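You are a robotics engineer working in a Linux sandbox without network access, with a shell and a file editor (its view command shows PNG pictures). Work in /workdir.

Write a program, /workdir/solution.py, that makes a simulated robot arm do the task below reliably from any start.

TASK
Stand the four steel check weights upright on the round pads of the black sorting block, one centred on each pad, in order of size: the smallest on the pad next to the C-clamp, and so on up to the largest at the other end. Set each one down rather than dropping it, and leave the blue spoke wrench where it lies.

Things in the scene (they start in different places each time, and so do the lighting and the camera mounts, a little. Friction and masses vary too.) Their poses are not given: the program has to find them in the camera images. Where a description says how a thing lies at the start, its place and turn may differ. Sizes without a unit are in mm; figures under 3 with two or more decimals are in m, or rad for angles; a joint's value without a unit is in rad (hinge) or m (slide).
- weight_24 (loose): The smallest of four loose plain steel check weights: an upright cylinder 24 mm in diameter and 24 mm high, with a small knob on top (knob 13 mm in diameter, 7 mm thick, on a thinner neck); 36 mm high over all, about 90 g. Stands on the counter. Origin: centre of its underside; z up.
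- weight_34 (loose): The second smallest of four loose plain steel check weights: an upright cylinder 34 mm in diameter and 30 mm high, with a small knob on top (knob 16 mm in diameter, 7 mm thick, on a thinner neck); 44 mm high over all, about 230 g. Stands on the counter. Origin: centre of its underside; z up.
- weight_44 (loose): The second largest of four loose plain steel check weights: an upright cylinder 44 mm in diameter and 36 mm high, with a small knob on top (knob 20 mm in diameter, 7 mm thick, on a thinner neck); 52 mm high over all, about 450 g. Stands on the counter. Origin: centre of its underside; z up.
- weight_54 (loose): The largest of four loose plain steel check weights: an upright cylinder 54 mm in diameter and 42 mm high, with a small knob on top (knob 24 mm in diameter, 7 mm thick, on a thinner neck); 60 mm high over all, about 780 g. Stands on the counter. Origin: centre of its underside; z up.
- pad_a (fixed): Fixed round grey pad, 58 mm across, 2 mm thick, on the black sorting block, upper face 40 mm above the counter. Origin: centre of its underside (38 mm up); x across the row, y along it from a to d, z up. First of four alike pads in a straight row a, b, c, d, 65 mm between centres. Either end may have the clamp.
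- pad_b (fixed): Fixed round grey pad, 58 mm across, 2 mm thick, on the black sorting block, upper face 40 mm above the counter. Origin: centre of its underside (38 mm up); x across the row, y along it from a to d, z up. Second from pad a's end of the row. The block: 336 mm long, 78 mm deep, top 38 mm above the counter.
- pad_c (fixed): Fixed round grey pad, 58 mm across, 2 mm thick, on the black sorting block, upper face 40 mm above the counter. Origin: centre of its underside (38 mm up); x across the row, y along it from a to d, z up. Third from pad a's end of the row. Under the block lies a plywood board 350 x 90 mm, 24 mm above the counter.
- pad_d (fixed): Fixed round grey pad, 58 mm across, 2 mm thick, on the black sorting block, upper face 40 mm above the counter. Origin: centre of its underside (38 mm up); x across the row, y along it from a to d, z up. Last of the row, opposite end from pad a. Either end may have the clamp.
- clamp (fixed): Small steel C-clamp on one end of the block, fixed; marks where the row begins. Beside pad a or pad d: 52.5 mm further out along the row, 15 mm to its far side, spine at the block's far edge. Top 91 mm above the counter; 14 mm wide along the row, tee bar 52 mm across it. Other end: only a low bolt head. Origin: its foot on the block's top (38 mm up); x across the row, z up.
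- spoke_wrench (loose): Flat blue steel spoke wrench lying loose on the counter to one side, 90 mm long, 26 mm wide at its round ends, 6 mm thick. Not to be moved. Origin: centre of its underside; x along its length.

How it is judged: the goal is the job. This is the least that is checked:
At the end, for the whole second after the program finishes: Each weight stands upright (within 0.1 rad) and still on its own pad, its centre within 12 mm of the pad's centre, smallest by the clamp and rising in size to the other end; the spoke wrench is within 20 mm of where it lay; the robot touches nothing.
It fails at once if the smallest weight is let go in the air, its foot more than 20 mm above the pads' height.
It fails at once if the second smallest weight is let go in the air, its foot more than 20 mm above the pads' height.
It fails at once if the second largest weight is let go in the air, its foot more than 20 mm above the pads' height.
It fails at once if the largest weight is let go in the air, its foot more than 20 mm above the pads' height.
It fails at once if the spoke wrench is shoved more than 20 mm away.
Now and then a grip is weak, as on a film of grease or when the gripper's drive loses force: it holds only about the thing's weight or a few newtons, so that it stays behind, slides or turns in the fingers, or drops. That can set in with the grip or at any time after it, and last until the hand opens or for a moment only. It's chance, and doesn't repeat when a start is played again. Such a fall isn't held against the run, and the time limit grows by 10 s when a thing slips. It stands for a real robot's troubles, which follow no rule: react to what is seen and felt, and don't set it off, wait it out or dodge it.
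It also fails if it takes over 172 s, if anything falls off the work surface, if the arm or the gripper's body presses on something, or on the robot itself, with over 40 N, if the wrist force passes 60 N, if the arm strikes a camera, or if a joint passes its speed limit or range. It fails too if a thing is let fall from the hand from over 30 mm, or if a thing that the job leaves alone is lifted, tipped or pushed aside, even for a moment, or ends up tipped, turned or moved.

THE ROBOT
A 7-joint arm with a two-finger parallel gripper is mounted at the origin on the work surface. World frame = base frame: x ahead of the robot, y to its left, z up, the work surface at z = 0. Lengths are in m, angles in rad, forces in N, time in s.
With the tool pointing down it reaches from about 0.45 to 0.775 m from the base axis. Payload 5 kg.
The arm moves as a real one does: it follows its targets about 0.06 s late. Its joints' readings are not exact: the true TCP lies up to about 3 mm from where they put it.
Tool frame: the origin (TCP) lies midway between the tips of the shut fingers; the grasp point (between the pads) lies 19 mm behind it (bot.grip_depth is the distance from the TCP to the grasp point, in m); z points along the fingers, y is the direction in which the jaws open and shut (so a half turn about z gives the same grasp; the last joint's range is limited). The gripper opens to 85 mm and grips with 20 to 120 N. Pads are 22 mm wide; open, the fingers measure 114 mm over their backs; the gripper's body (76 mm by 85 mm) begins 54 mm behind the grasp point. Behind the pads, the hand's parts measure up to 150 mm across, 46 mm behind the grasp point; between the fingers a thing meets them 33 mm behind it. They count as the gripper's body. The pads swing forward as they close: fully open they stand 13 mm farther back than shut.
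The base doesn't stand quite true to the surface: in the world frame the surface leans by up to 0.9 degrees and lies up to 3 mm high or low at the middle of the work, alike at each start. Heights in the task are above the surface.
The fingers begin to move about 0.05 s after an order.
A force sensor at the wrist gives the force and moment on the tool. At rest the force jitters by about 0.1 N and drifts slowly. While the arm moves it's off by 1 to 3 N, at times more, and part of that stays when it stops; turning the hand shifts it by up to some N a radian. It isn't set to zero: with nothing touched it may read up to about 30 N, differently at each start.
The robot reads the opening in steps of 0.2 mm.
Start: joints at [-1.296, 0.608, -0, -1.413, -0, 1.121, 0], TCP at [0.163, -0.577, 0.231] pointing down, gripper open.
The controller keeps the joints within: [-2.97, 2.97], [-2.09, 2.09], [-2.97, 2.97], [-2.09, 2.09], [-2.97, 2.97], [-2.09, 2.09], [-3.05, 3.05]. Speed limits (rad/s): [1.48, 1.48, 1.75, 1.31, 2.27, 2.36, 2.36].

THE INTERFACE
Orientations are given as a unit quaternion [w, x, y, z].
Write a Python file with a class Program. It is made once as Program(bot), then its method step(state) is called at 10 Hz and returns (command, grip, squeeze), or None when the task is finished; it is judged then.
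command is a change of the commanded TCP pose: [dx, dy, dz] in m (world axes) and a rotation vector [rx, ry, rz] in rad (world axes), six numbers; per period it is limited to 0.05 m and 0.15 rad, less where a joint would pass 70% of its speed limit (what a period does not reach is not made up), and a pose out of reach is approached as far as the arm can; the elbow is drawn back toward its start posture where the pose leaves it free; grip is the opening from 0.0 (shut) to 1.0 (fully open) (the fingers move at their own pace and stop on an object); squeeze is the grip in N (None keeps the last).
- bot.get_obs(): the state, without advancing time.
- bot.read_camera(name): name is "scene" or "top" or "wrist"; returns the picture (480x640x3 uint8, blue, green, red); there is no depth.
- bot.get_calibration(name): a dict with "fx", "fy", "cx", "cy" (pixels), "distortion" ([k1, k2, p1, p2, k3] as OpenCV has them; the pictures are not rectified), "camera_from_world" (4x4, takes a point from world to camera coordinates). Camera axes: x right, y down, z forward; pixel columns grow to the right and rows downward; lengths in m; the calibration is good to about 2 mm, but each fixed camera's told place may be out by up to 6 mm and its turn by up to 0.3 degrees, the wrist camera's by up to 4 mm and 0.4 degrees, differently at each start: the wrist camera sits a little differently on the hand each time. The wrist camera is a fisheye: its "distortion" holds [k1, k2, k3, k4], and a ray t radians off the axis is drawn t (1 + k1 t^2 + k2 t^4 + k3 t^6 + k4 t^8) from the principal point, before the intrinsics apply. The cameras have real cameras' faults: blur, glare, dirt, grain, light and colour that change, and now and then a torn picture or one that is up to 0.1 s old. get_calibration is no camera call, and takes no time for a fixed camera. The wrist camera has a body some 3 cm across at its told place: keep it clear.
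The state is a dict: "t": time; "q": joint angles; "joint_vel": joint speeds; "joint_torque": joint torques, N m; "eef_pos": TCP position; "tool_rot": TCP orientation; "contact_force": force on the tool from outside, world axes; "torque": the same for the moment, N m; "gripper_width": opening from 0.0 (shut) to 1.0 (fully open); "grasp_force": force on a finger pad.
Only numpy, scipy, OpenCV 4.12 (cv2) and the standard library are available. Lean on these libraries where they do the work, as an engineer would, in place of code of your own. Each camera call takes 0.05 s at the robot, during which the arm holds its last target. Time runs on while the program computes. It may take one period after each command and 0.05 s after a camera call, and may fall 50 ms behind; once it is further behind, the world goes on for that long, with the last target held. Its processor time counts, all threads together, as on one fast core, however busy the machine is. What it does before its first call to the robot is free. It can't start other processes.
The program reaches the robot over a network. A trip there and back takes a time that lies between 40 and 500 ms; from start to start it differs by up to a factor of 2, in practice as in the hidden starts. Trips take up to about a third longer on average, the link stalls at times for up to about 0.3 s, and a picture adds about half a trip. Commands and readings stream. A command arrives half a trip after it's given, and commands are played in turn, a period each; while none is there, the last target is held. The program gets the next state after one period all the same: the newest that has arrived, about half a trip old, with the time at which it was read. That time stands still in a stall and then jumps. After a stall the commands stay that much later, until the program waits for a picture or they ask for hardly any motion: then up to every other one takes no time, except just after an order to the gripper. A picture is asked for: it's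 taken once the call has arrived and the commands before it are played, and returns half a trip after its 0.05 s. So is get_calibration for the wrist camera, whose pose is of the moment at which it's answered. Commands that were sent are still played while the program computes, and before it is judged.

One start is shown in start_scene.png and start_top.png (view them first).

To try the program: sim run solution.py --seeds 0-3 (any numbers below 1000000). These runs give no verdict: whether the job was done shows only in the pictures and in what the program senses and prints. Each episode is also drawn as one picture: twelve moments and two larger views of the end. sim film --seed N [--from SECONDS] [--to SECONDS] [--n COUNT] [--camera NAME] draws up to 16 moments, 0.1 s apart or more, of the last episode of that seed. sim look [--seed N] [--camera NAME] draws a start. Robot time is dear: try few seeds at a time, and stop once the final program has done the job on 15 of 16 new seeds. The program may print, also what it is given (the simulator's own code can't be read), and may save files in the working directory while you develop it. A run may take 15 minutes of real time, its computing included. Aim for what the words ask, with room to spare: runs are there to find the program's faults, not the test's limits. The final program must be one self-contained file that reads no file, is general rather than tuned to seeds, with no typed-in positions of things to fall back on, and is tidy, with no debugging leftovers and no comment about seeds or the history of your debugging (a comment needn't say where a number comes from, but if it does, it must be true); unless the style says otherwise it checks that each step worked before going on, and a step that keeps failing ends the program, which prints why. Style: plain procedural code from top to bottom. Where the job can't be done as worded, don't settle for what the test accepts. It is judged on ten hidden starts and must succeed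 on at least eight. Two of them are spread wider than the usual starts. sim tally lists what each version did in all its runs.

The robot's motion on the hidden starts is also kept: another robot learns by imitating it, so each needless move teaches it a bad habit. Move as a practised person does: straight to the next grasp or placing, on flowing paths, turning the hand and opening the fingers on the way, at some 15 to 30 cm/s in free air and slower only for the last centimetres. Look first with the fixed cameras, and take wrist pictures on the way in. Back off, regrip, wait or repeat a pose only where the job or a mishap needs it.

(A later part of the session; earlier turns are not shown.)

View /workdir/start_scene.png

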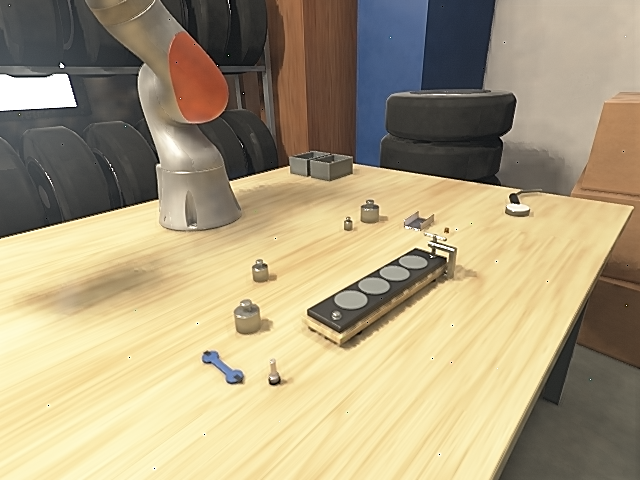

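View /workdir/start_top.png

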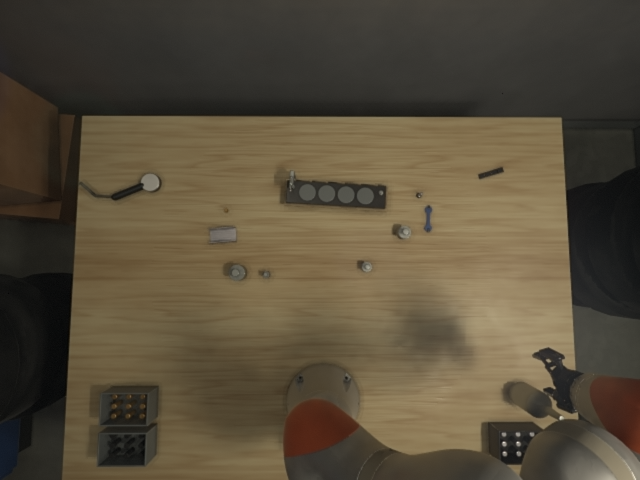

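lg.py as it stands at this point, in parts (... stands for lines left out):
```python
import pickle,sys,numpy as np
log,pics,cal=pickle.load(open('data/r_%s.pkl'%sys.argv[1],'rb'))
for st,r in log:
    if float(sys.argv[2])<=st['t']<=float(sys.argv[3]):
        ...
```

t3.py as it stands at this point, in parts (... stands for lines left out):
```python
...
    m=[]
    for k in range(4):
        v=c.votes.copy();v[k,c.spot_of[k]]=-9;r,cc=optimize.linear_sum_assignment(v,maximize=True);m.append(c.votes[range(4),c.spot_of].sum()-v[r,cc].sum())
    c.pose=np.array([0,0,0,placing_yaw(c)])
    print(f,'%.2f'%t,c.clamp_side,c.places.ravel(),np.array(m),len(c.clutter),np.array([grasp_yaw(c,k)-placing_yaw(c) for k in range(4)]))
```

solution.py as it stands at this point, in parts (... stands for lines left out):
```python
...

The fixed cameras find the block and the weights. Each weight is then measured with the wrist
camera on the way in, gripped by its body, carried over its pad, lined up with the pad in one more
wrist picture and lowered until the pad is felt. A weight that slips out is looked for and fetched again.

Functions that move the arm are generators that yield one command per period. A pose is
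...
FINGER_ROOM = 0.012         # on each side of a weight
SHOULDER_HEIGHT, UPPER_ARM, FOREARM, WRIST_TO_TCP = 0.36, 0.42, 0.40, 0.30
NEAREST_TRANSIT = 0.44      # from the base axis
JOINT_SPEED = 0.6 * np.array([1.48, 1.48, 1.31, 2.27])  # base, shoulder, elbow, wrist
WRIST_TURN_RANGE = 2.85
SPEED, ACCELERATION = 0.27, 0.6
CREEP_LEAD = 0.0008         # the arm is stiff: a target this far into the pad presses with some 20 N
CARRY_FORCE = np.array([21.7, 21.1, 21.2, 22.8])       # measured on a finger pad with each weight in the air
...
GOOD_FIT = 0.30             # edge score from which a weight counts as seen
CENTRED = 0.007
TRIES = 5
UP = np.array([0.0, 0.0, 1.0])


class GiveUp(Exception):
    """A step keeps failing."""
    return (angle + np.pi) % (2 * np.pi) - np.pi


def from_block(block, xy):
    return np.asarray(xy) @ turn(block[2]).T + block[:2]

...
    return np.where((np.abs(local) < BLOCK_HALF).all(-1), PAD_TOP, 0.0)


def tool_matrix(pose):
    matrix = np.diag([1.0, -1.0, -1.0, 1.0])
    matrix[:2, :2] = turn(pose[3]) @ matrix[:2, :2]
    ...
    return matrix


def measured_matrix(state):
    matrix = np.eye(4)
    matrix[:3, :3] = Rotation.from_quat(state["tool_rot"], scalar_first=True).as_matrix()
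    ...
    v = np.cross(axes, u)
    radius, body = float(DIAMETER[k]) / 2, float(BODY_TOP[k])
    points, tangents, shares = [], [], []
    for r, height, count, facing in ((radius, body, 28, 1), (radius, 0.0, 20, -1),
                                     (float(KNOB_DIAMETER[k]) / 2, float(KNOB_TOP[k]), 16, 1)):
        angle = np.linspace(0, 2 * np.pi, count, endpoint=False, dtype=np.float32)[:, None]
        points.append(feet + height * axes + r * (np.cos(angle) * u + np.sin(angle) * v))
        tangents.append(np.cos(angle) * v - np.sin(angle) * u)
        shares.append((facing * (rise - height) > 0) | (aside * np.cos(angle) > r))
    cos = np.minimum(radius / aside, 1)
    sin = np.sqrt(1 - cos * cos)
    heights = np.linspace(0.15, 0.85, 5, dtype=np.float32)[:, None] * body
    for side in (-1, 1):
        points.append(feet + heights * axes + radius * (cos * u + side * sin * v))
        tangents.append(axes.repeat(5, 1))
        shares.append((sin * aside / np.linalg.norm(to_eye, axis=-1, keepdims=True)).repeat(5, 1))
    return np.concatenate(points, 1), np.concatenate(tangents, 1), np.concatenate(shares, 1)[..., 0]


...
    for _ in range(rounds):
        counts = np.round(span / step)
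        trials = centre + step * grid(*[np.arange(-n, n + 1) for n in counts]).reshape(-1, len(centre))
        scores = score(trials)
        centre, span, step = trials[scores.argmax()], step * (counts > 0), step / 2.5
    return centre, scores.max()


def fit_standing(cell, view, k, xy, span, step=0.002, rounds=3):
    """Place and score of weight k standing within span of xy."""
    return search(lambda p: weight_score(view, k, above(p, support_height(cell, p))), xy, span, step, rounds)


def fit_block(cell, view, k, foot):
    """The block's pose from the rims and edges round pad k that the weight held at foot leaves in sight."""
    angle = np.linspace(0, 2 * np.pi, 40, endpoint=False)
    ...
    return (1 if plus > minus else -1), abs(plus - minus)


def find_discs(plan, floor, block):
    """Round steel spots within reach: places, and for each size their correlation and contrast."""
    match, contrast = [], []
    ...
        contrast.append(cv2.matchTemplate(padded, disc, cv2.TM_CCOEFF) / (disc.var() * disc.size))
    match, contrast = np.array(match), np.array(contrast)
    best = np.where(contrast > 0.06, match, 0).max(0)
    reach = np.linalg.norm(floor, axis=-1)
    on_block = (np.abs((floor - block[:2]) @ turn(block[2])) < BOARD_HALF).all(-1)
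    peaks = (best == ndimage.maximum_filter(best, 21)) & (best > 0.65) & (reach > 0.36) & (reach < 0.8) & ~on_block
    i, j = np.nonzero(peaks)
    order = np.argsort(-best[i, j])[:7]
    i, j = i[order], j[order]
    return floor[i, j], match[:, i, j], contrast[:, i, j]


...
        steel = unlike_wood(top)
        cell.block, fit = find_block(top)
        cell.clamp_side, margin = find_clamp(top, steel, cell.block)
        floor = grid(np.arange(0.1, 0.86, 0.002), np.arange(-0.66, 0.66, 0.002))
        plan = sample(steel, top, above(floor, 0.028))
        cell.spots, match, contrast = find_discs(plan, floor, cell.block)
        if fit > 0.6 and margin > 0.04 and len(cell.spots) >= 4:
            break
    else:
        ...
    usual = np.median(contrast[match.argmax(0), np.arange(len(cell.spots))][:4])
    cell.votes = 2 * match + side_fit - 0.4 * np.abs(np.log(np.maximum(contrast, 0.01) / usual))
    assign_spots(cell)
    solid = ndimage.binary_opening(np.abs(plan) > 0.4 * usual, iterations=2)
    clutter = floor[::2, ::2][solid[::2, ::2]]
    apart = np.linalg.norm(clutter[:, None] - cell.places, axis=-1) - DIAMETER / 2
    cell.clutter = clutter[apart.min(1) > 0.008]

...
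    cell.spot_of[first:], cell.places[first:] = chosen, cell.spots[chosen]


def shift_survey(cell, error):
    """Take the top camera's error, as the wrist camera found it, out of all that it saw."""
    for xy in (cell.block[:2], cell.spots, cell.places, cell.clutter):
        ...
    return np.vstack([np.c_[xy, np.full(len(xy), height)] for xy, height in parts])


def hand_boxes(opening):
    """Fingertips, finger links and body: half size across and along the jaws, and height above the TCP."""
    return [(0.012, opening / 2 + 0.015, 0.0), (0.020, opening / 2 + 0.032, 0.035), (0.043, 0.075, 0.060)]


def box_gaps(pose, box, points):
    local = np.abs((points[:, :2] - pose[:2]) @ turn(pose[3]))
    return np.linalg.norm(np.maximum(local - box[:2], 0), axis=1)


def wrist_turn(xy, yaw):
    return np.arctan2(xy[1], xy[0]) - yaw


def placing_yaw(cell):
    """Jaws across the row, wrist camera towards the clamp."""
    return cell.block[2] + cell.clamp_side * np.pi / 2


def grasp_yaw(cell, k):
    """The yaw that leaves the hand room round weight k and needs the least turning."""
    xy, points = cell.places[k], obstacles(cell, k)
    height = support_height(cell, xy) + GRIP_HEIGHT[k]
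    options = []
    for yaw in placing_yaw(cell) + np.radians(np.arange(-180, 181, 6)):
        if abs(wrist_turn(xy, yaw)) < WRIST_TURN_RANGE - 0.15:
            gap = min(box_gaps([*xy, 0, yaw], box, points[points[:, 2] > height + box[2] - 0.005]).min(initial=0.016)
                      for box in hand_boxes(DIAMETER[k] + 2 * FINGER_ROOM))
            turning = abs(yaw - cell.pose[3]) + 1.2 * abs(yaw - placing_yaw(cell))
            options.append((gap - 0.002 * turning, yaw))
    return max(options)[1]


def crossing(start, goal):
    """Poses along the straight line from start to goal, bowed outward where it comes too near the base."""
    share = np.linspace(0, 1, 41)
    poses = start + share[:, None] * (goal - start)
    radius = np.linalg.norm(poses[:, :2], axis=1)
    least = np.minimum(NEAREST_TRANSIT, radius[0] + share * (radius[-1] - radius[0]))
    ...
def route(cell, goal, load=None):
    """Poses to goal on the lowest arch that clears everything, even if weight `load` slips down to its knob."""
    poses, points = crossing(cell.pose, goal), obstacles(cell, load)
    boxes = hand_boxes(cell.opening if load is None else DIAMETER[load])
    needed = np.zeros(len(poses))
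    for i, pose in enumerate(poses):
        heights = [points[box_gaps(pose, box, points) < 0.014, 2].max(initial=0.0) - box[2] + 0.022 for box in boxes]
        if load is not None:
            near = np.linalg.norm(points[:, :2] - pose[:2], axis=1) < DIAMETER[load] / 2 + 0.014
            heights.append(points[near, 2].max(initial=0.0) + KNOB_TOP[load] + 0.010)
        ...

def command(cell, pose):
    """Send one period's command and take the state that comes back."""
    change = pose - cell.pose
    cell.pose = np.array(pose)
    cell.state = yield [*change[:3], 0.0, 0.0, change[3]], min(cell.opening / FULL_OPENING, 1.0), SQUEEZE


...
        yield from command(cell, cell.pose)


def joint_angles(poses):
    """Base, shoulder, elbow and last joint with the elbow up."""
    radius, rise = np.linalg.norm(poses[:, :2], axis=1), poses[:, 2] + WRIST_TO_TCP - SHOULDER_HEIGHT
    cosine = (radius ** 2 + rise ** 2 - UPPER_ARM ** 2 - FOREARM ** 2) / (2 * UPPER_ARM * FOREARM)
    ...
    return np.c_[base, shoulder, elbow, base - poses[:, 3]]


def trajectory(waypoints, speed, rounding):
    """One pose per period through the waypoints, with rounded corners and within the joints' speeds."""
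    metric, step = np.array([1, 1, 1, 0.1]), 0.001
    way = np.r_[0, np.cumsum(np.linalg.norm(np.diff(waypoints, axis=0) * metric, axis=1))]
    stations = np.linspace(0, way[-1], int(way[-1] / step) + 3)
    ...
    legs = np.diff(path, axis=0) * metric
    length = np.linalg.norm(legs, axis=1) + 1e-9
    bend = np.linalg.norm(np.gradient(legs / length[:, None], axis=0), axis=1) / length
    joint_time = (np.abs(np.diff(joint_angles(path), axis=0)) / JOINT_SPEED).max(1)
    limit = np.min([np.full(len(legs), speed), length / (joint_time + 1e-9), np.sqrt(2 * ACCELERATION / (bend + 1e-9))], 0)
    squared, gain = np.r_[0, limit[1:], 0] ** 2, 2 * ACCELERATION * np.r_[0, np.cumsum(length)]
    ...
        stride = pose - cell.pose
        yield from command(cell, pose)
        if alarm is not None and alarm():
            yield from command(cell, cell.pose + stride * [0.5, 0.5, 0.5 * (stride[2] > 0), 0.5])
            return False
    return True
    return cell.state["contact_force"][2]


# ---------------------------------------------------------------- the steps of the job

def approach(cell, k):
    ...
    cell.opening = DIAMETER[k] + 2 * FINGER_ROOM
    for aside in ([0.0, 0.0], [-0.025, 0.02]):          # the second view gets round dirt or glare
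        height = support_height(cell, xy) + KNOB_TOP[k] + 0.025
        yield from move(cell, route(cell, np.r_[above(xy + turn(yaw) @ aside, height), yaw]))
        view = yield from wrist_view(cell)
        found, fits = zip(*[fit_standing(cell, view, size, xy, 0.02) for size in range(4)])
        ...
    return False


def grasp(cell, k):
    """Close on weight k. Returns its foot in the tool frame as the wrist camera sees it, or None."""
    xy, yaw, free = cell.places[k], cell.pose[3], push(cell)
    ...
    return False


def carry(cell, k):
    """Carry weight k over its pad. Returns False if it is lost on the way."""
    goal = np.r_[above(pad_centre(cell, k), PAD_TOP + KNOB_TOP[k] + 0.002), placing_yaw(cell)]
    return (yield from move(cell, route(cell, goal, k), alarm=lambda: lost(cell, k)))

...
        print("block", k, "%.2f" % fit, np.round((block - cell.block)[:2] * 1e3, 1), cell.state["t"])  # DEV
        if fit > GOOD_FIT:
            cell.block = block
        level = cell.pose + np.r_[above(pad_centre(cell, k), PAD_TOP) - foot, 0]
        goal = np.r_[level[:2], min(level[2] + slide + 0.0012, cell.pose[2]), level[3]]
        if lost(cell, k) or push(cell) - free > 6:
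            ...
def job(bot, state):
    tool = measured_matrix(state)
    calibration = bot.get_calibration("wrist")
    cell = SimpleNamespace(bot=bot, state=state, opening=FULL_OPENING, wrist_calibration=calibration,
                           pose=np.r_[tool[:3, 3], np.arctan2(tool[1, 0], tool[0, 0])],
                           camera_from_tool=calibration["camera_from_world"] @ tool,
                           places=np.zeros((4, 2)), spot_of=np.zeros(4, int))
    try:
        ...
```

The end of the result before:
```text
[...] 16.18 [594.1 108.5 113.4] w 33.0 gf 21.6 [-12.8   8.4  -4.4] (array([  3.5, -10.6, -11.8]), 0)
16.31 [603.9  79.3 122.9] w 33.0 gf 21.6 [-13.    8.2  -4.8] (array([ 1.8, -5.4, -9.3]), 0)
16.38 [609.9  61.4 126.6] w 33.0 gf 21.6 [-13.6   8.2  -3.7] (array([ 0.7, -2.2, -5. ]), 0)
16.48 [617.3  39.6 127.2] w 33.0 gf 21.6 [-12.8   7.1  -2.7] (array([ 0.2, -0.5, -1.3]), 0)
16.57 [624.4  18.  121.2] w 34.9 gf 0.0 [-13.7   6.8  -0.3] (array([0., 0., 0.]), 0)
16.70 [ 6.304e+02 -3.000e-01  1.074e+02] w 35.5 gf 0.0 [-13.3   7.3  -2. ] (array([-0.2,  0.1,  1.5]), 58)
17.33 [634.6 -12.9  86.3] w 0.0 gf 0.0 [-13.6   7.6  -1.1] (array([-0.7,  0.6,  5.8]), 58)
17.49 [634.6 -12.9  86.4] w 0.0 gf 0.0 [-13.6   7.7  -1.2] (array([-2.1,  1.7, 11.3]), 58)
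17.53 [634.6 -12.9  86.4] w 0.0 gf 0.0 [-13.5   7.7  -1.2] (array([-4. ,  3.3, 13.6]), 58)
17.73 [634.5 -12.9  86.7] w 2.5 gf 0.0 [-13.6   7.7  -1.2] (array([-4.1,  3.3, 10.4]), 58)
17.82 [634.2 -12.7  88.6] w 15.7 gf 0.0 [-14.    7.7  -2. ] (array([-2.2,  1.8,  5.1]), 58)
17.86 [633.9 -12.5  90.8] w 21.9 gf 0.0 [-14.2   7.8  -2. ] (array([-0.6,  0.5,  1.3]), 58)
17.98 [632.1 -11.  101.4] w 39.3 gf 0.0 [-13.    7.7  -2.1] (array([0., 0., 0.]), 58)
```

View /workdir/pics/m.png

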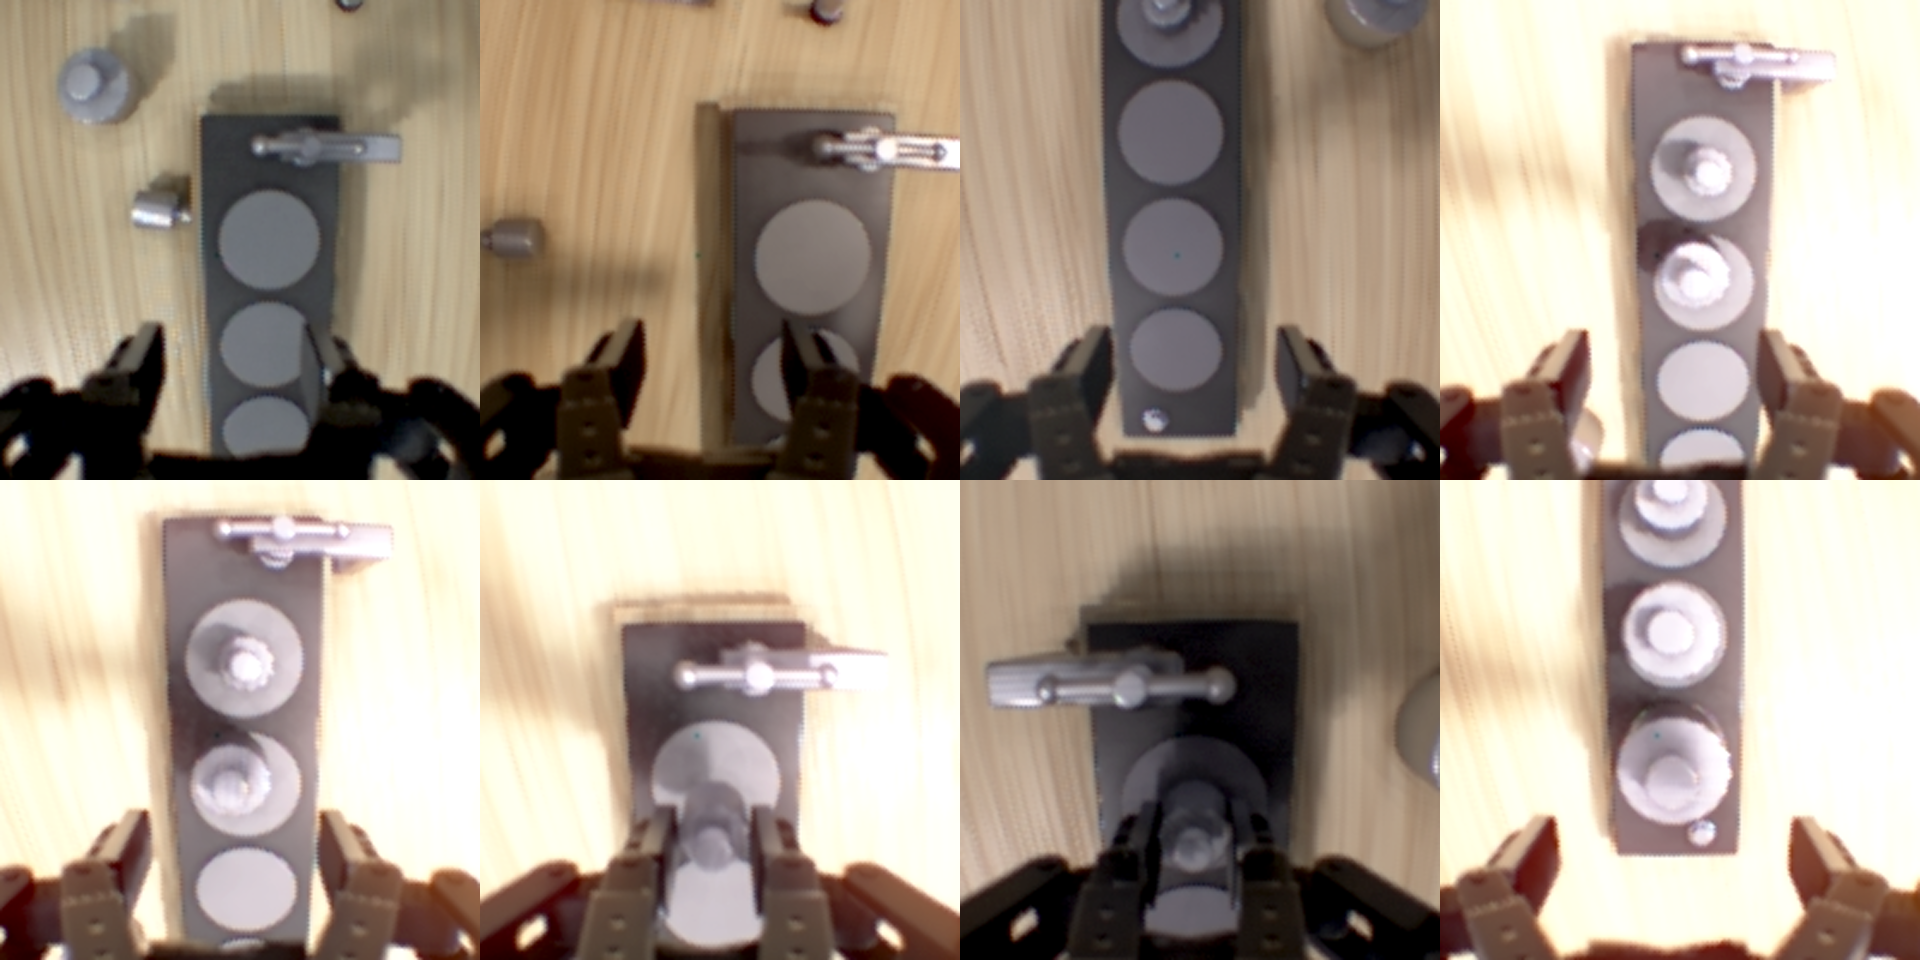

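```bash
cd /workdir; python3 - <<'E'
s=open('solution.py').read()
def rep(a,b,n=1):
    global s
    assert s.count(a)==n,(s.count(a),a); s=s.replace(a,b)
def section(a,b,new):
    global s
    i=s.index(a);j=s.index(b,i); s=s[:i]+new+s[j:]
section('wrist picture and lowered','"""\nfrom','''wrist picture and lowered until the pad is felt. A weight that slips out is looked for, stood up if it
has toppled, and fetched again.

Functions that move the arm are generators that yield one command per period. A pose is [x, y, z, yaw,
tilt]: the tool points down, then leans by tilt about the line of its jaws, positive to the camera's side.
Weights are numbered 0 to 3 by size, pads 0 to 3 from the clamp.
''')
rep('''JOINT_SPEED = 0.6 * np.array([1.48, 1.48, 1.31, 2.27])  # base, shoulder, elbow, wrist
WRIST_TURN_RANGE = 2.85
''','''JOINT_SPEED = 0.6 * np.array([1.48, 1.48, 1.31, 2.27, 2.36, 2.36])    # all joints but the third
JOINT_LOW = np.array([-2.0, -2.0, 0.5, -2.0, 0.25, -2.75])            # clear of limits and singular postures
JOINT_HIGH = np.array([2.0, 2.0, 2.07, 2.0, 2.0, 2.75])
MOST_TILT = np.radians(50)  # any further and the hand comes too near the counter
TILTING_HEIGHT = 0.14
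''')
rep('TRIES = 5','TRIES = 6')
section('def wrap(','def from_block','')
section('def tool_matrix','def measured_matrix','''def pose_at(xy, height, yaw, tilt=0.0):
    return np.r_[above(xy, height), yaw, tilt]


def tool_rotation(poses):
    return Rotation.from_euler("ZY", poses[..., 3:]) * Rotation.from_euler("x", np.pi)


def tool_matrix(pose):
    matrix = np.eye(4)
    matrix[:3, :3], matrix[:3, 3] = tool_rotation(pose).as_matrix(), pose[:3]
    return matrix


def joint_angles(poses):
    """The arm's joints for an array of poses, with the elbow up and the third joint left out at zero."""
    tool = tool_rotation(poses)
    wrist = poses[:, :3] - WRIST_TO_TCP * tool.apply(UP)
    base = np.arctan2(wrist[:, 1], wrist[:, 0])
    radius, rise = np.linalg.norm(wrist[:, :2], axis=1), wrist[:, 2] - SHOULDER_HEIGHT
    cosine = (radius ** 2 + rise ** 2 - UPPER_ARM ** 2 - FOREARM ** 2) / (2 * UPPER_ARM * FOREARM)
    elbow = np.arccos(np.clip(cosine, -1, 1))
    shoulder = np.arctan2(radius, rise) - np.arctan2(FOREARM * np.sin(elbow), UPPER_ARM + FOREARM * np.cos(elbow))
    forearm = Rotation.from_euler("ZY", np.c_[base, shoulder + elbow])
    return np.c_[base, shoulder, elbow, (forearm.inv() * tool * Rotation.from_euler("z", np.pi)).as_euler("ZYZ")]


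def reachable(poses):
    joints = joint_angles(poses)
    return bool(((joints > JOINT_LOW) & (joints < JOINT_HIGH)).all())


def nearest_yaw(xy, yaw):
    """The same heading, counted as the last joint reaches it at xy."""
    bearing = np.arctan2(xy[1], xy[0])
    return bearing + (yaw - bearing + np.pi) % (2 * np.pi) - np.pi


''')
rep('''    for r, height, count, facing in ((radius, body, 28, 1), (radius, 0.0, 20, -1),
                                     (float(KNOB_DIAMETER[k]) / 2, float(KNOB_TOP[k]), 16, 1)):
''','''    knob, top = float(KNOB_DIAMETER[k]) / 2, float(KNOB_TOP[k])
    for r, height, count, facing in ((radius, body, 28, 1), (radius, 0.0, 20, -1), (knob, top, 16, 1)):
''')
rep('''    heights = np.linspace(0.15, 0.85, 5, dtype=np.float32)[:, None] * body
    for side in (-1, 1):
        points.append(feet + heights * axes + radius * (cos * u + side * sin * v))
        tangents.append(axes.repeat(5, 1))
        shares.append((sin * aside / np.linalg.norm(to_eye, axis=-1, keepdims=True)).repeat(5, 1))
''','''    heights = np.float32([*np.linspace(0.15, 0.85, 6) * body, top - 0.005, top - 0.002])[:, None]
    radii = np.float32(6 * [radius] + 2 * [knob])[:, None]
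    for side in (-1, 1):
        points.append(feet + heights * axes + radii * (cos * u + side * sin * v))
        tangents.append(axes.repeat(8, 1))
        shares.append((sin * aside / np.linalg.norm(to_eye, axis=-1, keepdims=True)).repeat(8, 1))
''')
rep("        scores = score(trials)\n","        scores = np.concatenate([score(part) for part in np.array_split(trials, len(trials) // 1000 + 1)])\n")
section('def fit_standing','def fit_block','''def vacant(cell, k, xy):
    """Where weight k could be, given the other weights and the clamp."""
    taken = np.vstack([np.delete(cell.places, k, 0), from_block(cell.block, [0.025, cell.clamp_side * CLAMP_Y])])
    radii = np.r_[np.delete(DIAMETER, k) / 2 + 0.005, 0.03]
    return (np.linalg.norm(xy[:, None] - taken, axis=-1) > radii).all(1)


def standing_score(cell, view, k, xy):
    return weight_score(view, k, above(xy, support_height(cell, xy)))


def lying_score(cell, view, k, trials):
    """Trials are [x, y of the body's middle, heading of the knob]."""
    axes = np.c_[np.cos(trials[:, 2]), np.sin(trials[:, 2]), np.zeros(len(trials))]
    middles = above(trials[:, :2], support_height(cell, trials[:, :2]) + DIAMETER[k] / 2)
    return weight_score(view, k, middles - BODY_TOP[k] / 2 * axes, axes)


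def fit_standing(cell, view, k, xy, span, step=0.002, rounds=3):
    """Place and score of weight k standing within span of xy."""
    return search(lambda trials: standing_score(cell, view, k, trials), xy, span, step, rounds)


''')
rep("UP = np.array([0.0, 0.0, 1.0])\n","UP = np.array([0.0, 0.0, 1.0])\nFLOOR = np.stack(np.mgrid[0.1:0.86:0.002, -0.66:0.66:0.002], -1)      # where things are looked for\n")
rep('def find_discs(plan, floor, block):','def find_discs(plan, block):')
rep('''    reach = np.linalg.norm(floor, axis=-1)
    on_block = (np.abs((floor - block[:2]) @ turn(block[2])) < BOARD_HALF).all(-1)
    peaks = (best == ndimage.maximum_filter(best, 21)) & (best > 0.65) & (reach > 0.36) & (reach < 0.8) & ~on_block
    i, j = np.nonzero(peaks)
''','''    i, j = np.nonzero((best == ndimage.maximum_filter(best, 21)) & (best > 0.65) & open_counter(block))
''')
rep('return floor[i, j], match','return FLOOR[i, j], match')
rep('def find_discs(','''def on_board(block, xy):
    return (np.abs((xy - block[:2]) @ turn(block[2])) < BOARD_HALF).all(-1)


def open_counter(block):
    """The part of FLOOR that is about within reach and not under the block."""
    reach = np.linalg.norm(FLOOR, axis=-1)
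    return (reach > 0.36) & (reach < 0.8) & ~on_board(block, FLOOR)


def find_discs(''')
rep('''        floor = grid(np.arange(0.1, 0.86, 0.002), np.arange(-0.66, 0.66, 0.002))
        plan = sample(steel, top, above(floor, 0.028))
        cell.spots, match, contrast = find_discs(plan, floor, cell.block)
''','''        cell.plan = sample(steel, top, above(FLOOR, 0.028))
        cell.spots, match, contrast = find_discs(cell.plan, cell.block)
''')
rep('''    solid = ndimage.binary_opening(np.abs(plan) > 0.4 * usual, iterations=2)
    clutter = floor[::2, ::2][solid[::2, ::2]]
''','''    solid = ndimage.binary_opening(np.abs(cell.plan) > 0.4 * usual, iterations=2) & ~on_board(cell.block, FLOOR)
    clutter = FLOOR[::2, ::2][solid[::2, ::2]]
''')
rep('def shift_survey','''def find_newcomer(cell):
    """Where the top camera now shows steel on the counter that was not there at first, or None."""
    top = make_view(cell.bot.read_camera("top"), cell.bot.get_calibration("top"))
    gain = sample(unlike_wood(top), top, above(FLOOR, 0.028)) - cv2.dilate(cell.plan, np.ones((3, 3)))
    gain = cv2.GaussianBlur(gain * open_counter(cell.block), (0, 0), 4)
    return FLOOR.reshape(-1, 2)[gain.argmax()].copy() if gain.max() > 0.04 else None


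def shift_survey''')
section('def hand_boxes','def crossing','''def hand_boxes(opening):
    """Fingertips, finger links, body and camera: half size across and along the jaws, and way behind the TCP."""
    return np.array([(0.012, opening / 2 + 0.015, 0.0), (0.020, opening / 2 + 0.032, 0.035),
                     (0.043, 0.075, 0.060), (0.090, 0.025, 0.120)])


def box_offsets(pose, opening, points):
    """How far outside each of the hand's boxes each point lies, along the tool's axes."""
    local = (points - pose[:3]) @ tool_rotation(pose).as_matrix()
    local[:, :2] = np.abs(local[:, :2])
    return np.maximum(local - (hand_boxes(opening) * [1, 1, -1])[:, None], 0)


def room(cell, k, pose, points):
    """Distance from the hand, opened for weight k, to the points that stand higher than the surface below it."""
    points = points[points[:, 2] > support_height(cell, pose[:2]) + 0.003]
    return np.linalg.norm(box_offsets(pose, DIAMETER[k] + 2 * FINGER_ROOM, points), axis=-1).min()


def placing_yaw(cell):
    """Jaws across the row, wrist camera towards the clamp."""
    return nearest_yaw(cell.block, cell.block[2] + cell.clamp_side * np.pi / 2)


def grasp_yaw(cell, k):
    """The yaw that leaves the hand room round weight k and needs the least turning."""
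    xy, points = cell.places[k], obstacles(cell, k)
    height = support_height(cell, xy) + GRIP_HEIGHT[k]
    options = []
    for yaw in placing_yaw(cell) + np.radians(np.arange(-180, 181, 6)):
        if abs(yaw - np.arctan2(xy[1], xy[0])) < JOINT_HIGH[-1]:
            turning = abs(yaw - cell.pose[3]) + 1.2 * abs(yaw - placing_yaw(cell))
            options.append((min(room(cell, k, pose_at(xy, height, yaw), points), 0.016) - 0.002 * turning, yaw))
    return max(options)[1]


''')
section('    share = np.linspace(0, 1, 41)','def route','''    poses = np.linspace(start, goal, 41)
    radius = np.linalg.norm(poses[:, :2], axis=1)
    arc = np.linspace(radius[0], radius[-1], len(poses))
    bow = ((np.minimum(arc, NEAREST_TRANSIT) - radius) / (arc - radius + 1e-6)).max()
    poses[:, :2] *= (1 + np.clip(bow, 0, 1) * (arc / radius - 1))[:, None]
    return poses


''')
rep('''    boxes = hand_boxes(cell.opening if load is None else DIAMETER[load])
''','''    opening = cell.opening if load is None else DIAMETER[load]
''')
rep('''        heights = [points[box_gaps(pose, box, points) < 0.014, 2].max(initial=0.0) - box[2] + 0.022 for box in boxes]
''','''        below = np.linalg.norm(box_offsets(pose, opening, points)[..., :2], axis=-1) < 0.014
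        heights = list((below * points[:, 2]).max(1) - hand_boxes(opening)[:, 2] + 0.022)
''')
rep('''    change = pose - cell.pose
    cell.pose = np.array(pose)
    cell.state = yield [*change[:3], 0.0, 0.0, change[3]], min''','''    change = np.r_[pose[:3] - cell.pose[:3], (tool_rotation(pose) * tool_rotation(cell.pose).inv()).as_rotvec()]
    cell.pose = np.array(pose)
    cell.state = yield change, min''')
i=s.index('def joint_angles(poses):\n    """Base');j=s.index('def trajectory');s=s[:i]+s[j:]
rep('np.array([1, 1, 1, 0.1]), 0.001','np.array([1, 1, 1, 0.1, 0.25]), 0.001')
rep('np.diff(joint_angles(path), axis=0)','np.diff(np.unwrap(joint_angles(path), axis=0), axis=0)')
rep('[0.5, 0.5, 0.5 * (stride[2] > 0), 0.5]','[0.5, 0.5, 0.5 * (stride[2] > 0), 0.5, 0.5]')
rep('np.r_[above(xy + turn(yaw) @ aside, height), yaw]','pose_at(xy + turn(yaw) @ aside, height, yaw)')
section('def grasp(','def carry(','''def close_fingers(cell, k):
    """Grip weight k, anew if the grip feels weak. Returns a view of it in the fingers, or None."""
    for _ in range(3):
        cell.opening = 0.0
        view = yield from wrist_view(cell, settle=3)    # taken while waiting for word of the grip
        for _ in range(10):
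            if cell.state["grasp_force"] > 0.5 or gap(cell) < DIAMETER[k] - 0.004:
                break
            yield from hold(cell, 1)
        if abs(gap(cell) - DIAMETER[k]) > 0.004:
            return None
        if cell.state["grasp_force"] > 0.7 * SQUEEZE:
            return view
        print(f"the grip on weight {k} is weak; gripping again")
        cell.opening = DIAMETER[k] + 2 * FINGER_ROOM
        yield from hold(cell, 3)
    return None


def grasp(cell, k):
    """Go down and grip weight k. Returns its foot in the tool frame as the wrist camera sees it, or None."""
    xy, yaw, free = cell.places[k], cell.pose[3], push(cell)
    base = support_height(cell, xy)
    waypoints = [pose_at(xy, base + height, yaw) for height in (KNOB_TOP[k] + 0.008, GRIP_HEIGHT[k])]
    if not (yield from move(cell, waypoints, 0.14, 0.006, alarm=lambda: push(cell) - free > 15)):
        return None
    view = yield from close_fingers(cell, k)
    if view is None:
        return None
    offset, fit = search(lambda trials: weight_score(view, k, above(xy + trials @ turn(yaw).T, base)),
                         [0, 0], [0.002, 0.006], 0.001)
    print("grasp", k, "%.2f" % fit, np.round(offset * 1e3, 1), "%.1f" % (gap(cell) * 1e3), cell.state["t"])  # DEV
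    return np.array([offset[0], -offset[1], GRIP_HEIGHT[k]])


def lost(cell, k):
    """Whether the fingers have shut on nothing; while they feel weight k, note where it is."""
    if cell.state["grasp_force"] > 0.5 and gap(cell) > KNOB_DIAMETER[k] - 0.006:
        cell.places[k] = cell.state["eef_pos"][:2]
    return gap(cell) < KNOB_DIAMETER[k] - 0.006


''')
rep('np.r_[above(pad_centre(cell, k), PAD_TOP + KNOB_TOP[k] + 0.002), placing_yaw(cell)]','pose_at(pad_centre(cell, k), PAD_TOP + KNOB_TOP[k] + 0.002, placing_yaw(cell))')
section('        level = cell.pose +','def job(','''        level = cell.pose + np.r_[above(pad_centre(cell, k), PAD_TOP) - foot, 0, 0]
        goal = at_height(level, min(level[2] + slide + 0.0012, cell.pose[2]))
        if lost(cell, k) or push(cell) - free > 6:
            break
        if (yield from move(cell, [at_height(goal, (goal[2] + cell.pose[2]) / 2), goal], 0.1, 0.004,
                            alarm=lambda: abs(cell.state["grasp_force"] - squeeze) > 0.7)):
            break
    return level[2], free


def set_down(cell, k, lowest, free):
    """Creep down, no further than lowest, until weight k is felt to land, then let go. Returns whether it was."""
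    start, resting = cell.pose[2], free + 4
    while not lost(cell, k):
        height = cell.state["eef_pos"][2]
        touching = push(cell) > resting + 2
        if touching or height < max(lowest, start - 0.014):
            print("   touch at %.1f above nominal, force %.1f" % ((height - lowest - 0.0025) * 1e3, push(cell) - free), cell.state["t"])  # DEV
            cell.opening = DIAMETER[k] + 2 * FINGER_ROOM
            yield from command(cell, at_height(cell.pose, min(height, start + 0.003)))
            yield from hold(cell, 2)
            return touching
        if height < start + 0.0003:
            resting = min(resting, push(cell))
        target = np.clip(height - CREEP_LEAD, cell.pose[2] - 0.0003, cell.pose[2])
        yield from command(cell, at_height(cell.pose, target))
    return False


def transfer(cell, k):
    """From above weight k to its standing on its pad. Returns whether every step worked."""
    held = yield from grasp(cell, k)
    if held is None or not (yield from carry(cell, k)):
        return False
    level, free = yield from lower(cell, k, held)
    return (yield from set_down(cell, k, level - 0.0025, free))


# ---------------------------------------------------------------- after a fall

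def lying_grasp(cell, k, lie):
    """The pose in which to take lying weight k, leaning over its knob as far as reach and room allow."""
    xy = lie[:2] + 0.15 * BODY_TOP[k] * turn(lie[2])[:, 0]
    height, points = support_height(cell, lie[:2]) + DIAMETER[k] / 2, obstacles(cell, k)
    for lean in np.radians([40, 30, 20, 12]):
        for side in (-1, 1):
            pose = pose_at(xy, height, nearest_yaw(xy, lie[2] + np.pi * (side < 0)), side * lean)
            pose[:3] += 0.4 * (DIAMETER[k] - 0.02) * tool_rotation(pose).apply(UP)
            upright = np.r_[pose[:2], TILTING_HEIGHT, pose[3], 0.0]
            if reachable(np.linspace(upright, pose, 6)) and room(cell, k, pose, points) > 0.003:
                return pose
    raise GiveUp(f"weight {k} lies where the hand cannot take it")


def righting_pose(cell, k, start):
    """The nearest pose, at the counter's level, with room to stand weight k up by leaning the other way."""
    points, tilt = obstacles(cell, k), -np.sign(start[4]) * MOST_TILT
    spots = start[:2] + grid(*[np.arange(-0.24, 0.25, 0.04)] * 2).reshape(-1, 2)
    spots = spots[(np.abs(np.linalg.norm(spots, axis=1) - 0.56) < 0.09) & (spots[:, 0] > 0.3)]
    spots = spots[spatial.cKDTree(points[:, :2]).query(spots)[0] > DIAMETER[k] / 2 + 0.045]
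    poses = [pose_at(xy, 0.0, nearest_yaw(xy, start[3] + change), tilt)
             for xy in spots for change in np.radians(np.arange(0, 360, 30))]
    for pose in sorted(poses, key=lambda pose: np.linalg.norm((pose - start) * [1, 1, 0, 0.1, 0])):
        way = np.linspace(at_height(start, TILTING_HEIGHT), at_height(pose, TILTING_HEIGHT), 20)
        if reachable(np.vstack([way, pose])) and room(cell, k, pose, points) > 0.015:
            return pose
    raise GiveUp(f"there is no room to stand weight {k} up")


def stand_up(cell, k, lie):
    """Take lying weight k across its body, turn it on end and set it on the counter."""
    yaw = lying_grasp(cell, k, lie)[3]
    yield from move(cell, route(cell, pose_at(lie[:2], support_height(cell, lie[:2]) + DIAMETER[k] + 0.04, yaw)))
    view = yield from wrist_view(cell)
    lie, fit = search(lambda trials: lying_score(cell, view, k, trials), lie, [0.012, 0.012, 0.3], [0.002, 0.002, 0.1])
    print("lying", k, "%.2f" % fit, lie, cell.state["t"])  # DEV
    if fit < GOOD_FIT:
        return
    take = lying_grasp(cell, k, lie)
    put = righting_pose(cell, k, take)
    print("take", take.round(3), "put", put.round(3))  # DEV
    axis = np.r_[turn(lie[2])[:, 0], 0.0]
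    foot = above(lie[:2], support_height(cell, lie[:2]) + DIAMETER[k] / 2) - BODY_TOP[k] / 2 * axis
    foot, axis = (tool_rotation(put) * tool_rotation(take).inv()).apply([foot - take[:3], axis])
    rim = DIAMETER[k] / 2 * np.linalg.norm(axis[:2]) - foot[2]
    put[2] += max(rim, 0.012 * np.sin(MOST_TILT)) + 0.006
    yield from move(cell, [at_height(take, TILTING_HEIGHT), at_height(take, take[2] + 0.03)])
    yield from move(cell, [take], 0.08, 0.004)
    if (yield from close_fingers(cell, k)) is not None:
        over = [at_height(take, TILTING_HEIGHT), at_height(put, TILTING_HEIGHT), put]
        if (yield from move(cell, over, 0.18, alarm=lambda: lost(cell, k))):
            yield from wrist_view(cell)
            yield from set_down(cell, k, put[2] - 0.014, push(cell))
    cell.opening = DIAMETER[k] + 2 * FINGER_ROOM
    yield from hold(cell, 1)
    clear = at_height(cell.pose, TILTING_HEIGHT)
    yield from move(cell, [clear, np.r_[clear[:4], 0.0]])


def look_for(cell, k):
    """Find weight k again and see that it stands. Returns whether that is in the middle of its pad."""
    cell.opening = DIAMETER[k] + 2 * FINGER_ROOM
    misses = 0
    for _ in range(TRIES):
        xy = cell.places[k].copy()
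        bearing = np.arctan2(xy[1], xy[0])
        yaw = np.clip(cell.pose[3], bearing + JOINT_LOW[-1], bearing + JOINT_HIGH[-1])
        spot = xy - turn(yaw) @ [0.025 + 0.02 * misses, 0.0]
        spot *= np.clip(np.linalg.norm(spot), NEAREST_TRANSIT, 0.74) / np.linalg.norm(spot)
        yield from move(cell, route(cell, pose_at(spot, support_height(cell, xy) + 0.095, yaw)))
        view = yield from wrist_view(cell)
        place, fit = search(lambda p: standing_score(cell, view, k, p) * vacant(cell, k, p), xy, 0.07, 0.002)
        lie, lying_fit = None, 0.0
        if fit < 1.5 * GOOD_FIT:
            lie, lying_fit = search(lambda p: lying_score(cell, view, k, p) * vacant(cell, k, p[:, :2]),
                                    [*xy, 0], [0.066, 0.066, np.pi], [0.003, 0.003, np.pi / 9])
        print("look_for", k, "%.2f %.2f" % (fit, lying_fit), np.round((place - xy) * 1e3, 1), lie, cell.state["t"])  # DEV
        if fit > max(GOOD_FIT, lying_fit):
            cell.places[k] = place
            return np.linalg.norm(place - pad_centre(cell, k)) < CENTRED
        if lying_fit > 1.2 * GOOD_FIT:
            print(f"weight {k} has toppled; standing it up")
            cell.places[k] = lie[:2]
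            yield from stand_up(cell, k, lie)
            continue
        misses += 1
        if misses == 3:
            break
        yield from move(cell, route(cell, cell.home))   # out of the top camera's way
        newcomer = find_newcomer(cell)
        print("newcomer", newcomer)  # DEV
        if newcomer is not None:
            cell.places[k] = newcomer
    raise GiveUp(f"weight {k} cannot be found or stood up")


# ---------------------------------------------------------------- the job

def place_weight(cell, k):
    for _ in range(TRIES):
        if (yield from approach(cell, k)):
            if (yield from transfer(cell, k)):
                return
            print(f"weight {k} was not held, or not felt on its pad")
        else:
            print(f"weight {k} is not where it was thought to be")
        if cell.spot_of[k] < 0 and (yield from look_for(cell, k)):
            return
    raise GiveUp(f"weight {k} could not be placed in {TRIES} tries")


def inspect(cell):
    """Lift clear and return the weights that are not seen standing in the middle of their pads."""
    yield from move(cell, route(cell, pose_at(pad_centre(cell, 3), PAD_TOP + KNOB_TOP[3] + 0.035, placing_yaw(cell))))
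    view = yield from wrist_view(cell)
    doubtful = []
    for k in range(4):
        xy, fit = fit_standing(cell, view, k, pad_centre(cell, k), 0.016)
        print("inspect", k, "%.2f" % fit, np.round((xy - pad_centre(cell, k)) * 1e3, 1))  # DEV
        if fit < 0.8 * GOOD_FIT or np.linalg.norm(xy - pad_centre(cell, k)) > CENTRED:
            doubtful.append(k)
    return doubtful


''')
rep('def tool_rotation','''def at_height(pose, z):
    return np.r_[pose[:2], z, pose[3:]]


def tool_rotation''')
rep('''    cell = SimpleNamespace(bot=bot, state=state, opening=FULL_OPENING, wrist_calibration=calibration,
                           pose=np.r_[tool[:3, 3], np.arctan2(tool[1, 0], tool[0, 0])],
                           camera_from_tool=''','''    home = np.r_[tool[:3, 3], np.arctan2(tool[1, 0], tool[0, 0]), 0.0]
    cell = SimpleNamespace(bot=bot, state=state, home=home, pose=home.copy(), opening=FULL_OPENING,
                           wrist_calibration=calibration, camera_from_tool=''')
rep('# ---------------------------------------------------------------- the steps of the job','# ---------------------------------------------------------------- moving one weight')
open('solution.py','w').write(s)
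E
sed -i 's/c.pose=np.array(\[0,0,0,placing_yaw(c)\])/c.pose=np.array([0,0,0,placing_yaw(c),0])/' t3.py; python3 t3.py
cat > t8.py <<'E'
import pickle,time
from solution import *
np.set_printoptions(precision=3,suppress=True)
print(joint_angles(np.array([[0.1628,-0.5775,0.2313,-1.296,0],[.5,0,.01,1,0]])))
class B:
    def read_camera(s,n): return [p[1] for p in pics if p[0]==n][0]
    def get_calibration(s,n): return cal[n]
for id,i,k in [('9142',-2,0),('9142',-1,0),('8814',-2,0),('8814',-1,0),('7740',-2,1),('0267',8,1),('0267',9,1),('7740',4,0)]:
    log,pics,cal=pickle.load(open('data/r_%s.pkl'%id,'rb'));X=cal['wrist']['camera_from_world']@measured_matrix(log[0][0])
    c=SimpleNamespace(bot=B(),places=np.zeros((4,2)),spot_of=np.zeros(4,int));survey(c)
    for j in range(k): c.places[j]=pad_centre(c,j)
    T=measured_matrix(pics[i][2]);v=make_view(pics[i][1],dict(cal['wrist'],camera_from_world=X@np.linalg.inv(T)))
    for sh in ([0,0],[-.08,0],[.08,0]):
        xy=T[:2,3]+T[:2,0]*.05+sh;t=time.time()
        a=search(lambda p: standing_score(c,v,k,p)*vacant(c,k,p),xy,.07,.002)
        b=search(lambda p: lying_score(c,v,k,p)*vacant(c,k,p[:,:2]),[*xy,0],[0.066, 0.066, np.pi], [0.003, 0.003, np.pi / 9])
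        print(id,i,a[0],'%.2f'%a[1],b[0],'%.2f'%b[1],'%.1f'%(time.time()-t))
E
python3 t8.py
```

```text
data/p0_0_900.pkl 0.73 1 [ 0.46 -0.09  0.57 -0.11  0.53  0.11  0.33  0.31] [0.62 0.67 0.6  0.6 ] 861 [ 0.   -1.26  0.    0.  ]
data/p0_1_1324.pkl 0.69 1 [ 0.48 -0.03  0.55 -0.32  0.44  0.05  0.43  0.23] [0.41 0.68 0.58 0.58] 880 [ 0.21 -0.63  0.    0.  ]
data/p0_2_1323.pkl 0.68 1 [ 0.43 -0.04  0.48  0.05  0.5  -0.24  0.5   0.35] [0.48 0.71 0.62 0.62] 773 [ 0.   -1.05  0.1  -0.73]
data/p0_3_1328.pkl 0.71 -1 [ 0.49 -0.08  0.45 -0.2   0.45 -0.02  0.35  0.24] [0.52 0.65 0.47 0.47] 796 [0.1 0.  0.  0. ]
data/p0_4_1327.pkl 0.70 -1 [ 0.53 -0.2   0.42  0.26  0.43 -0.36  0.45  0.1 ] [0.6  0.67 0.69 0.73] 1003 [0.   0.   0.42 0.94]
data/p0_5_2409.pkl 0.70 -1 [ 0.4  -0.16  0.42  0.33  0.48  0.01  0.55  0.17] [0.56 0.55 0.59 0.59] 854 [0. 0. 0. 0.]
data/p0_6_2478.pkl 0.69 1 [ 0.47  0.07  0.53  0.28  0.53 -0.33  0.41 -0.18] [0.45 0.5  0.68 0.68] 831 [-1.05  0.    0.   -0.21]
data/p0_7_2481.pkl 0.73 1 [ 0.52 -0.02  0.41  0.1   0.42  0.25  0.33 -0.27] [0.48 0.67 0.62 0.62] 879 [0. 0. 0. 0.]
data/p0_8_2484.pkl 0.71 1 [ 0.5  -0.15  0.52  0.21  0.43 -0.13  0.4   0.26] [0.5  0.64 0.63 0.63] 727 [0.63 0.31 0.21 0.  ]
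data/p0_9_3487.pkl 0.74 -1 [ 0.46 -0.17  0.48 -0.02  0.46  0.27  0.51  0.05] [0.44 0.54 0.52 0.52] 799 [ 0.   -0.1   0.   -1.15]
data/p0_10_3490.pkl 0.76 -1 [ 0.49 -0.05  0.35  0.25  0.33 -0.37  0.43  0.07] [0.59 0.59 0.67 0.68] 827 [0. 0. 0. 0.]
data/p0_11_3493.pkl 0.69 -1 [ 0.51  0.03  0.49 -0.34  0.45 -0.01  0.35  0.34] [0.4  0.56 0.3  0.3 ] 1247 [-0.84 -0.84  0.    2.2 ]
[[-1.296  0.607  1.413  0.     1.122 -0.   ]
 [ 0.     0.79   1.823  0.     0.528 -1.   ]]
9142 -2 [0.533 0.182] 0.27 [ 0.61   0.248 -1.676] 0.39 1.4
9142 -2 [0.533 0.182] 0.27 [0.552 0.159 0.   ] 0.32 1.3
9142 -2 [0.676 0.214] 0.30 [ 0.611  0.248 -1.662] 0.39 1.3
9142 -1 [0.533 0.181] 0.29 [ 0.582  0.217 -3.142] 0.42 1.7
9142 -1 [0.533 0.181] 0.29 [ 0.55   0.084 -0.056] 0.41 1.7
9142 -1 [0.61  0.178] 0.20 [ 0.582  0.216 -3.142] 0.42 1.4
8814 -2 [0.636 0.26 ] 0.25 [0.575 0.235 0.209] 0.39 1.0
8814 -2 [0.496 0.181] 0.32 [0.581 0.205 0.209] 0.41 1.4
8814 -2 [0.717 0.275] 0.31 [0.707 0.252 1.745] 0.40 1.6
8814 -1 [0.641 0.108] 0.20 [ 0.613  0.163 -2.932] 0.39 1.6
8814 -1 [0.495 0.179] 0.39 [0.493 0.178 1.801] 0.35 1.6
8814 -1 [0.641 0.108] 0.20 [ 0.64   0.115 -2.737] 0.37 1.6
7740 -2 [0.595 0.057] 0.19 [0.523 0.102 0.14 ] 0.27 1.6
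7740 -2 [0.557 0.037] 0.13 [ 0.527  0.003 -0.056] 0.27 1.7
7740 -2 [0.595 0.057] 0.19 [0.586 0.053 2.011] 0.25 1.6
0267 8 [0.632 0.   ] 0.37 [ 0.63  -0.001  2.499] 0.31 1.7
0267 8 [0.521 0.071] 0.17 [ 0.563 -0.017 -0.265] 0.27 1.7
0267 8 [0.638 0.005] 0.19 [ 0.643  0.097 -1.745] 0.26 1.7
0267 9 [0.632 0.001] 0.35 [ 0.576 -0.006 -0.293] 0.28 1.7
0267 9 [0.632 0.001] 0.35 [ 0.576 -0.006 -0.293] 0.27 1.4
0267 9 [0.731 0.072] 0.13 [0.715 0.077 0.   ] 0.19 1.0
7740 4 [0.496 0.131] 0.52 [ 0.546  0.137 -3.225] 0.33 1.7
7740 4 [0.496 0.131] 0.52 [0.396 0.133 1.047] 0.32 1.3
7740 4 [0.587 0.085] 0.20 [ 0.541  0.055 -3.142] 0.35 1.3
```

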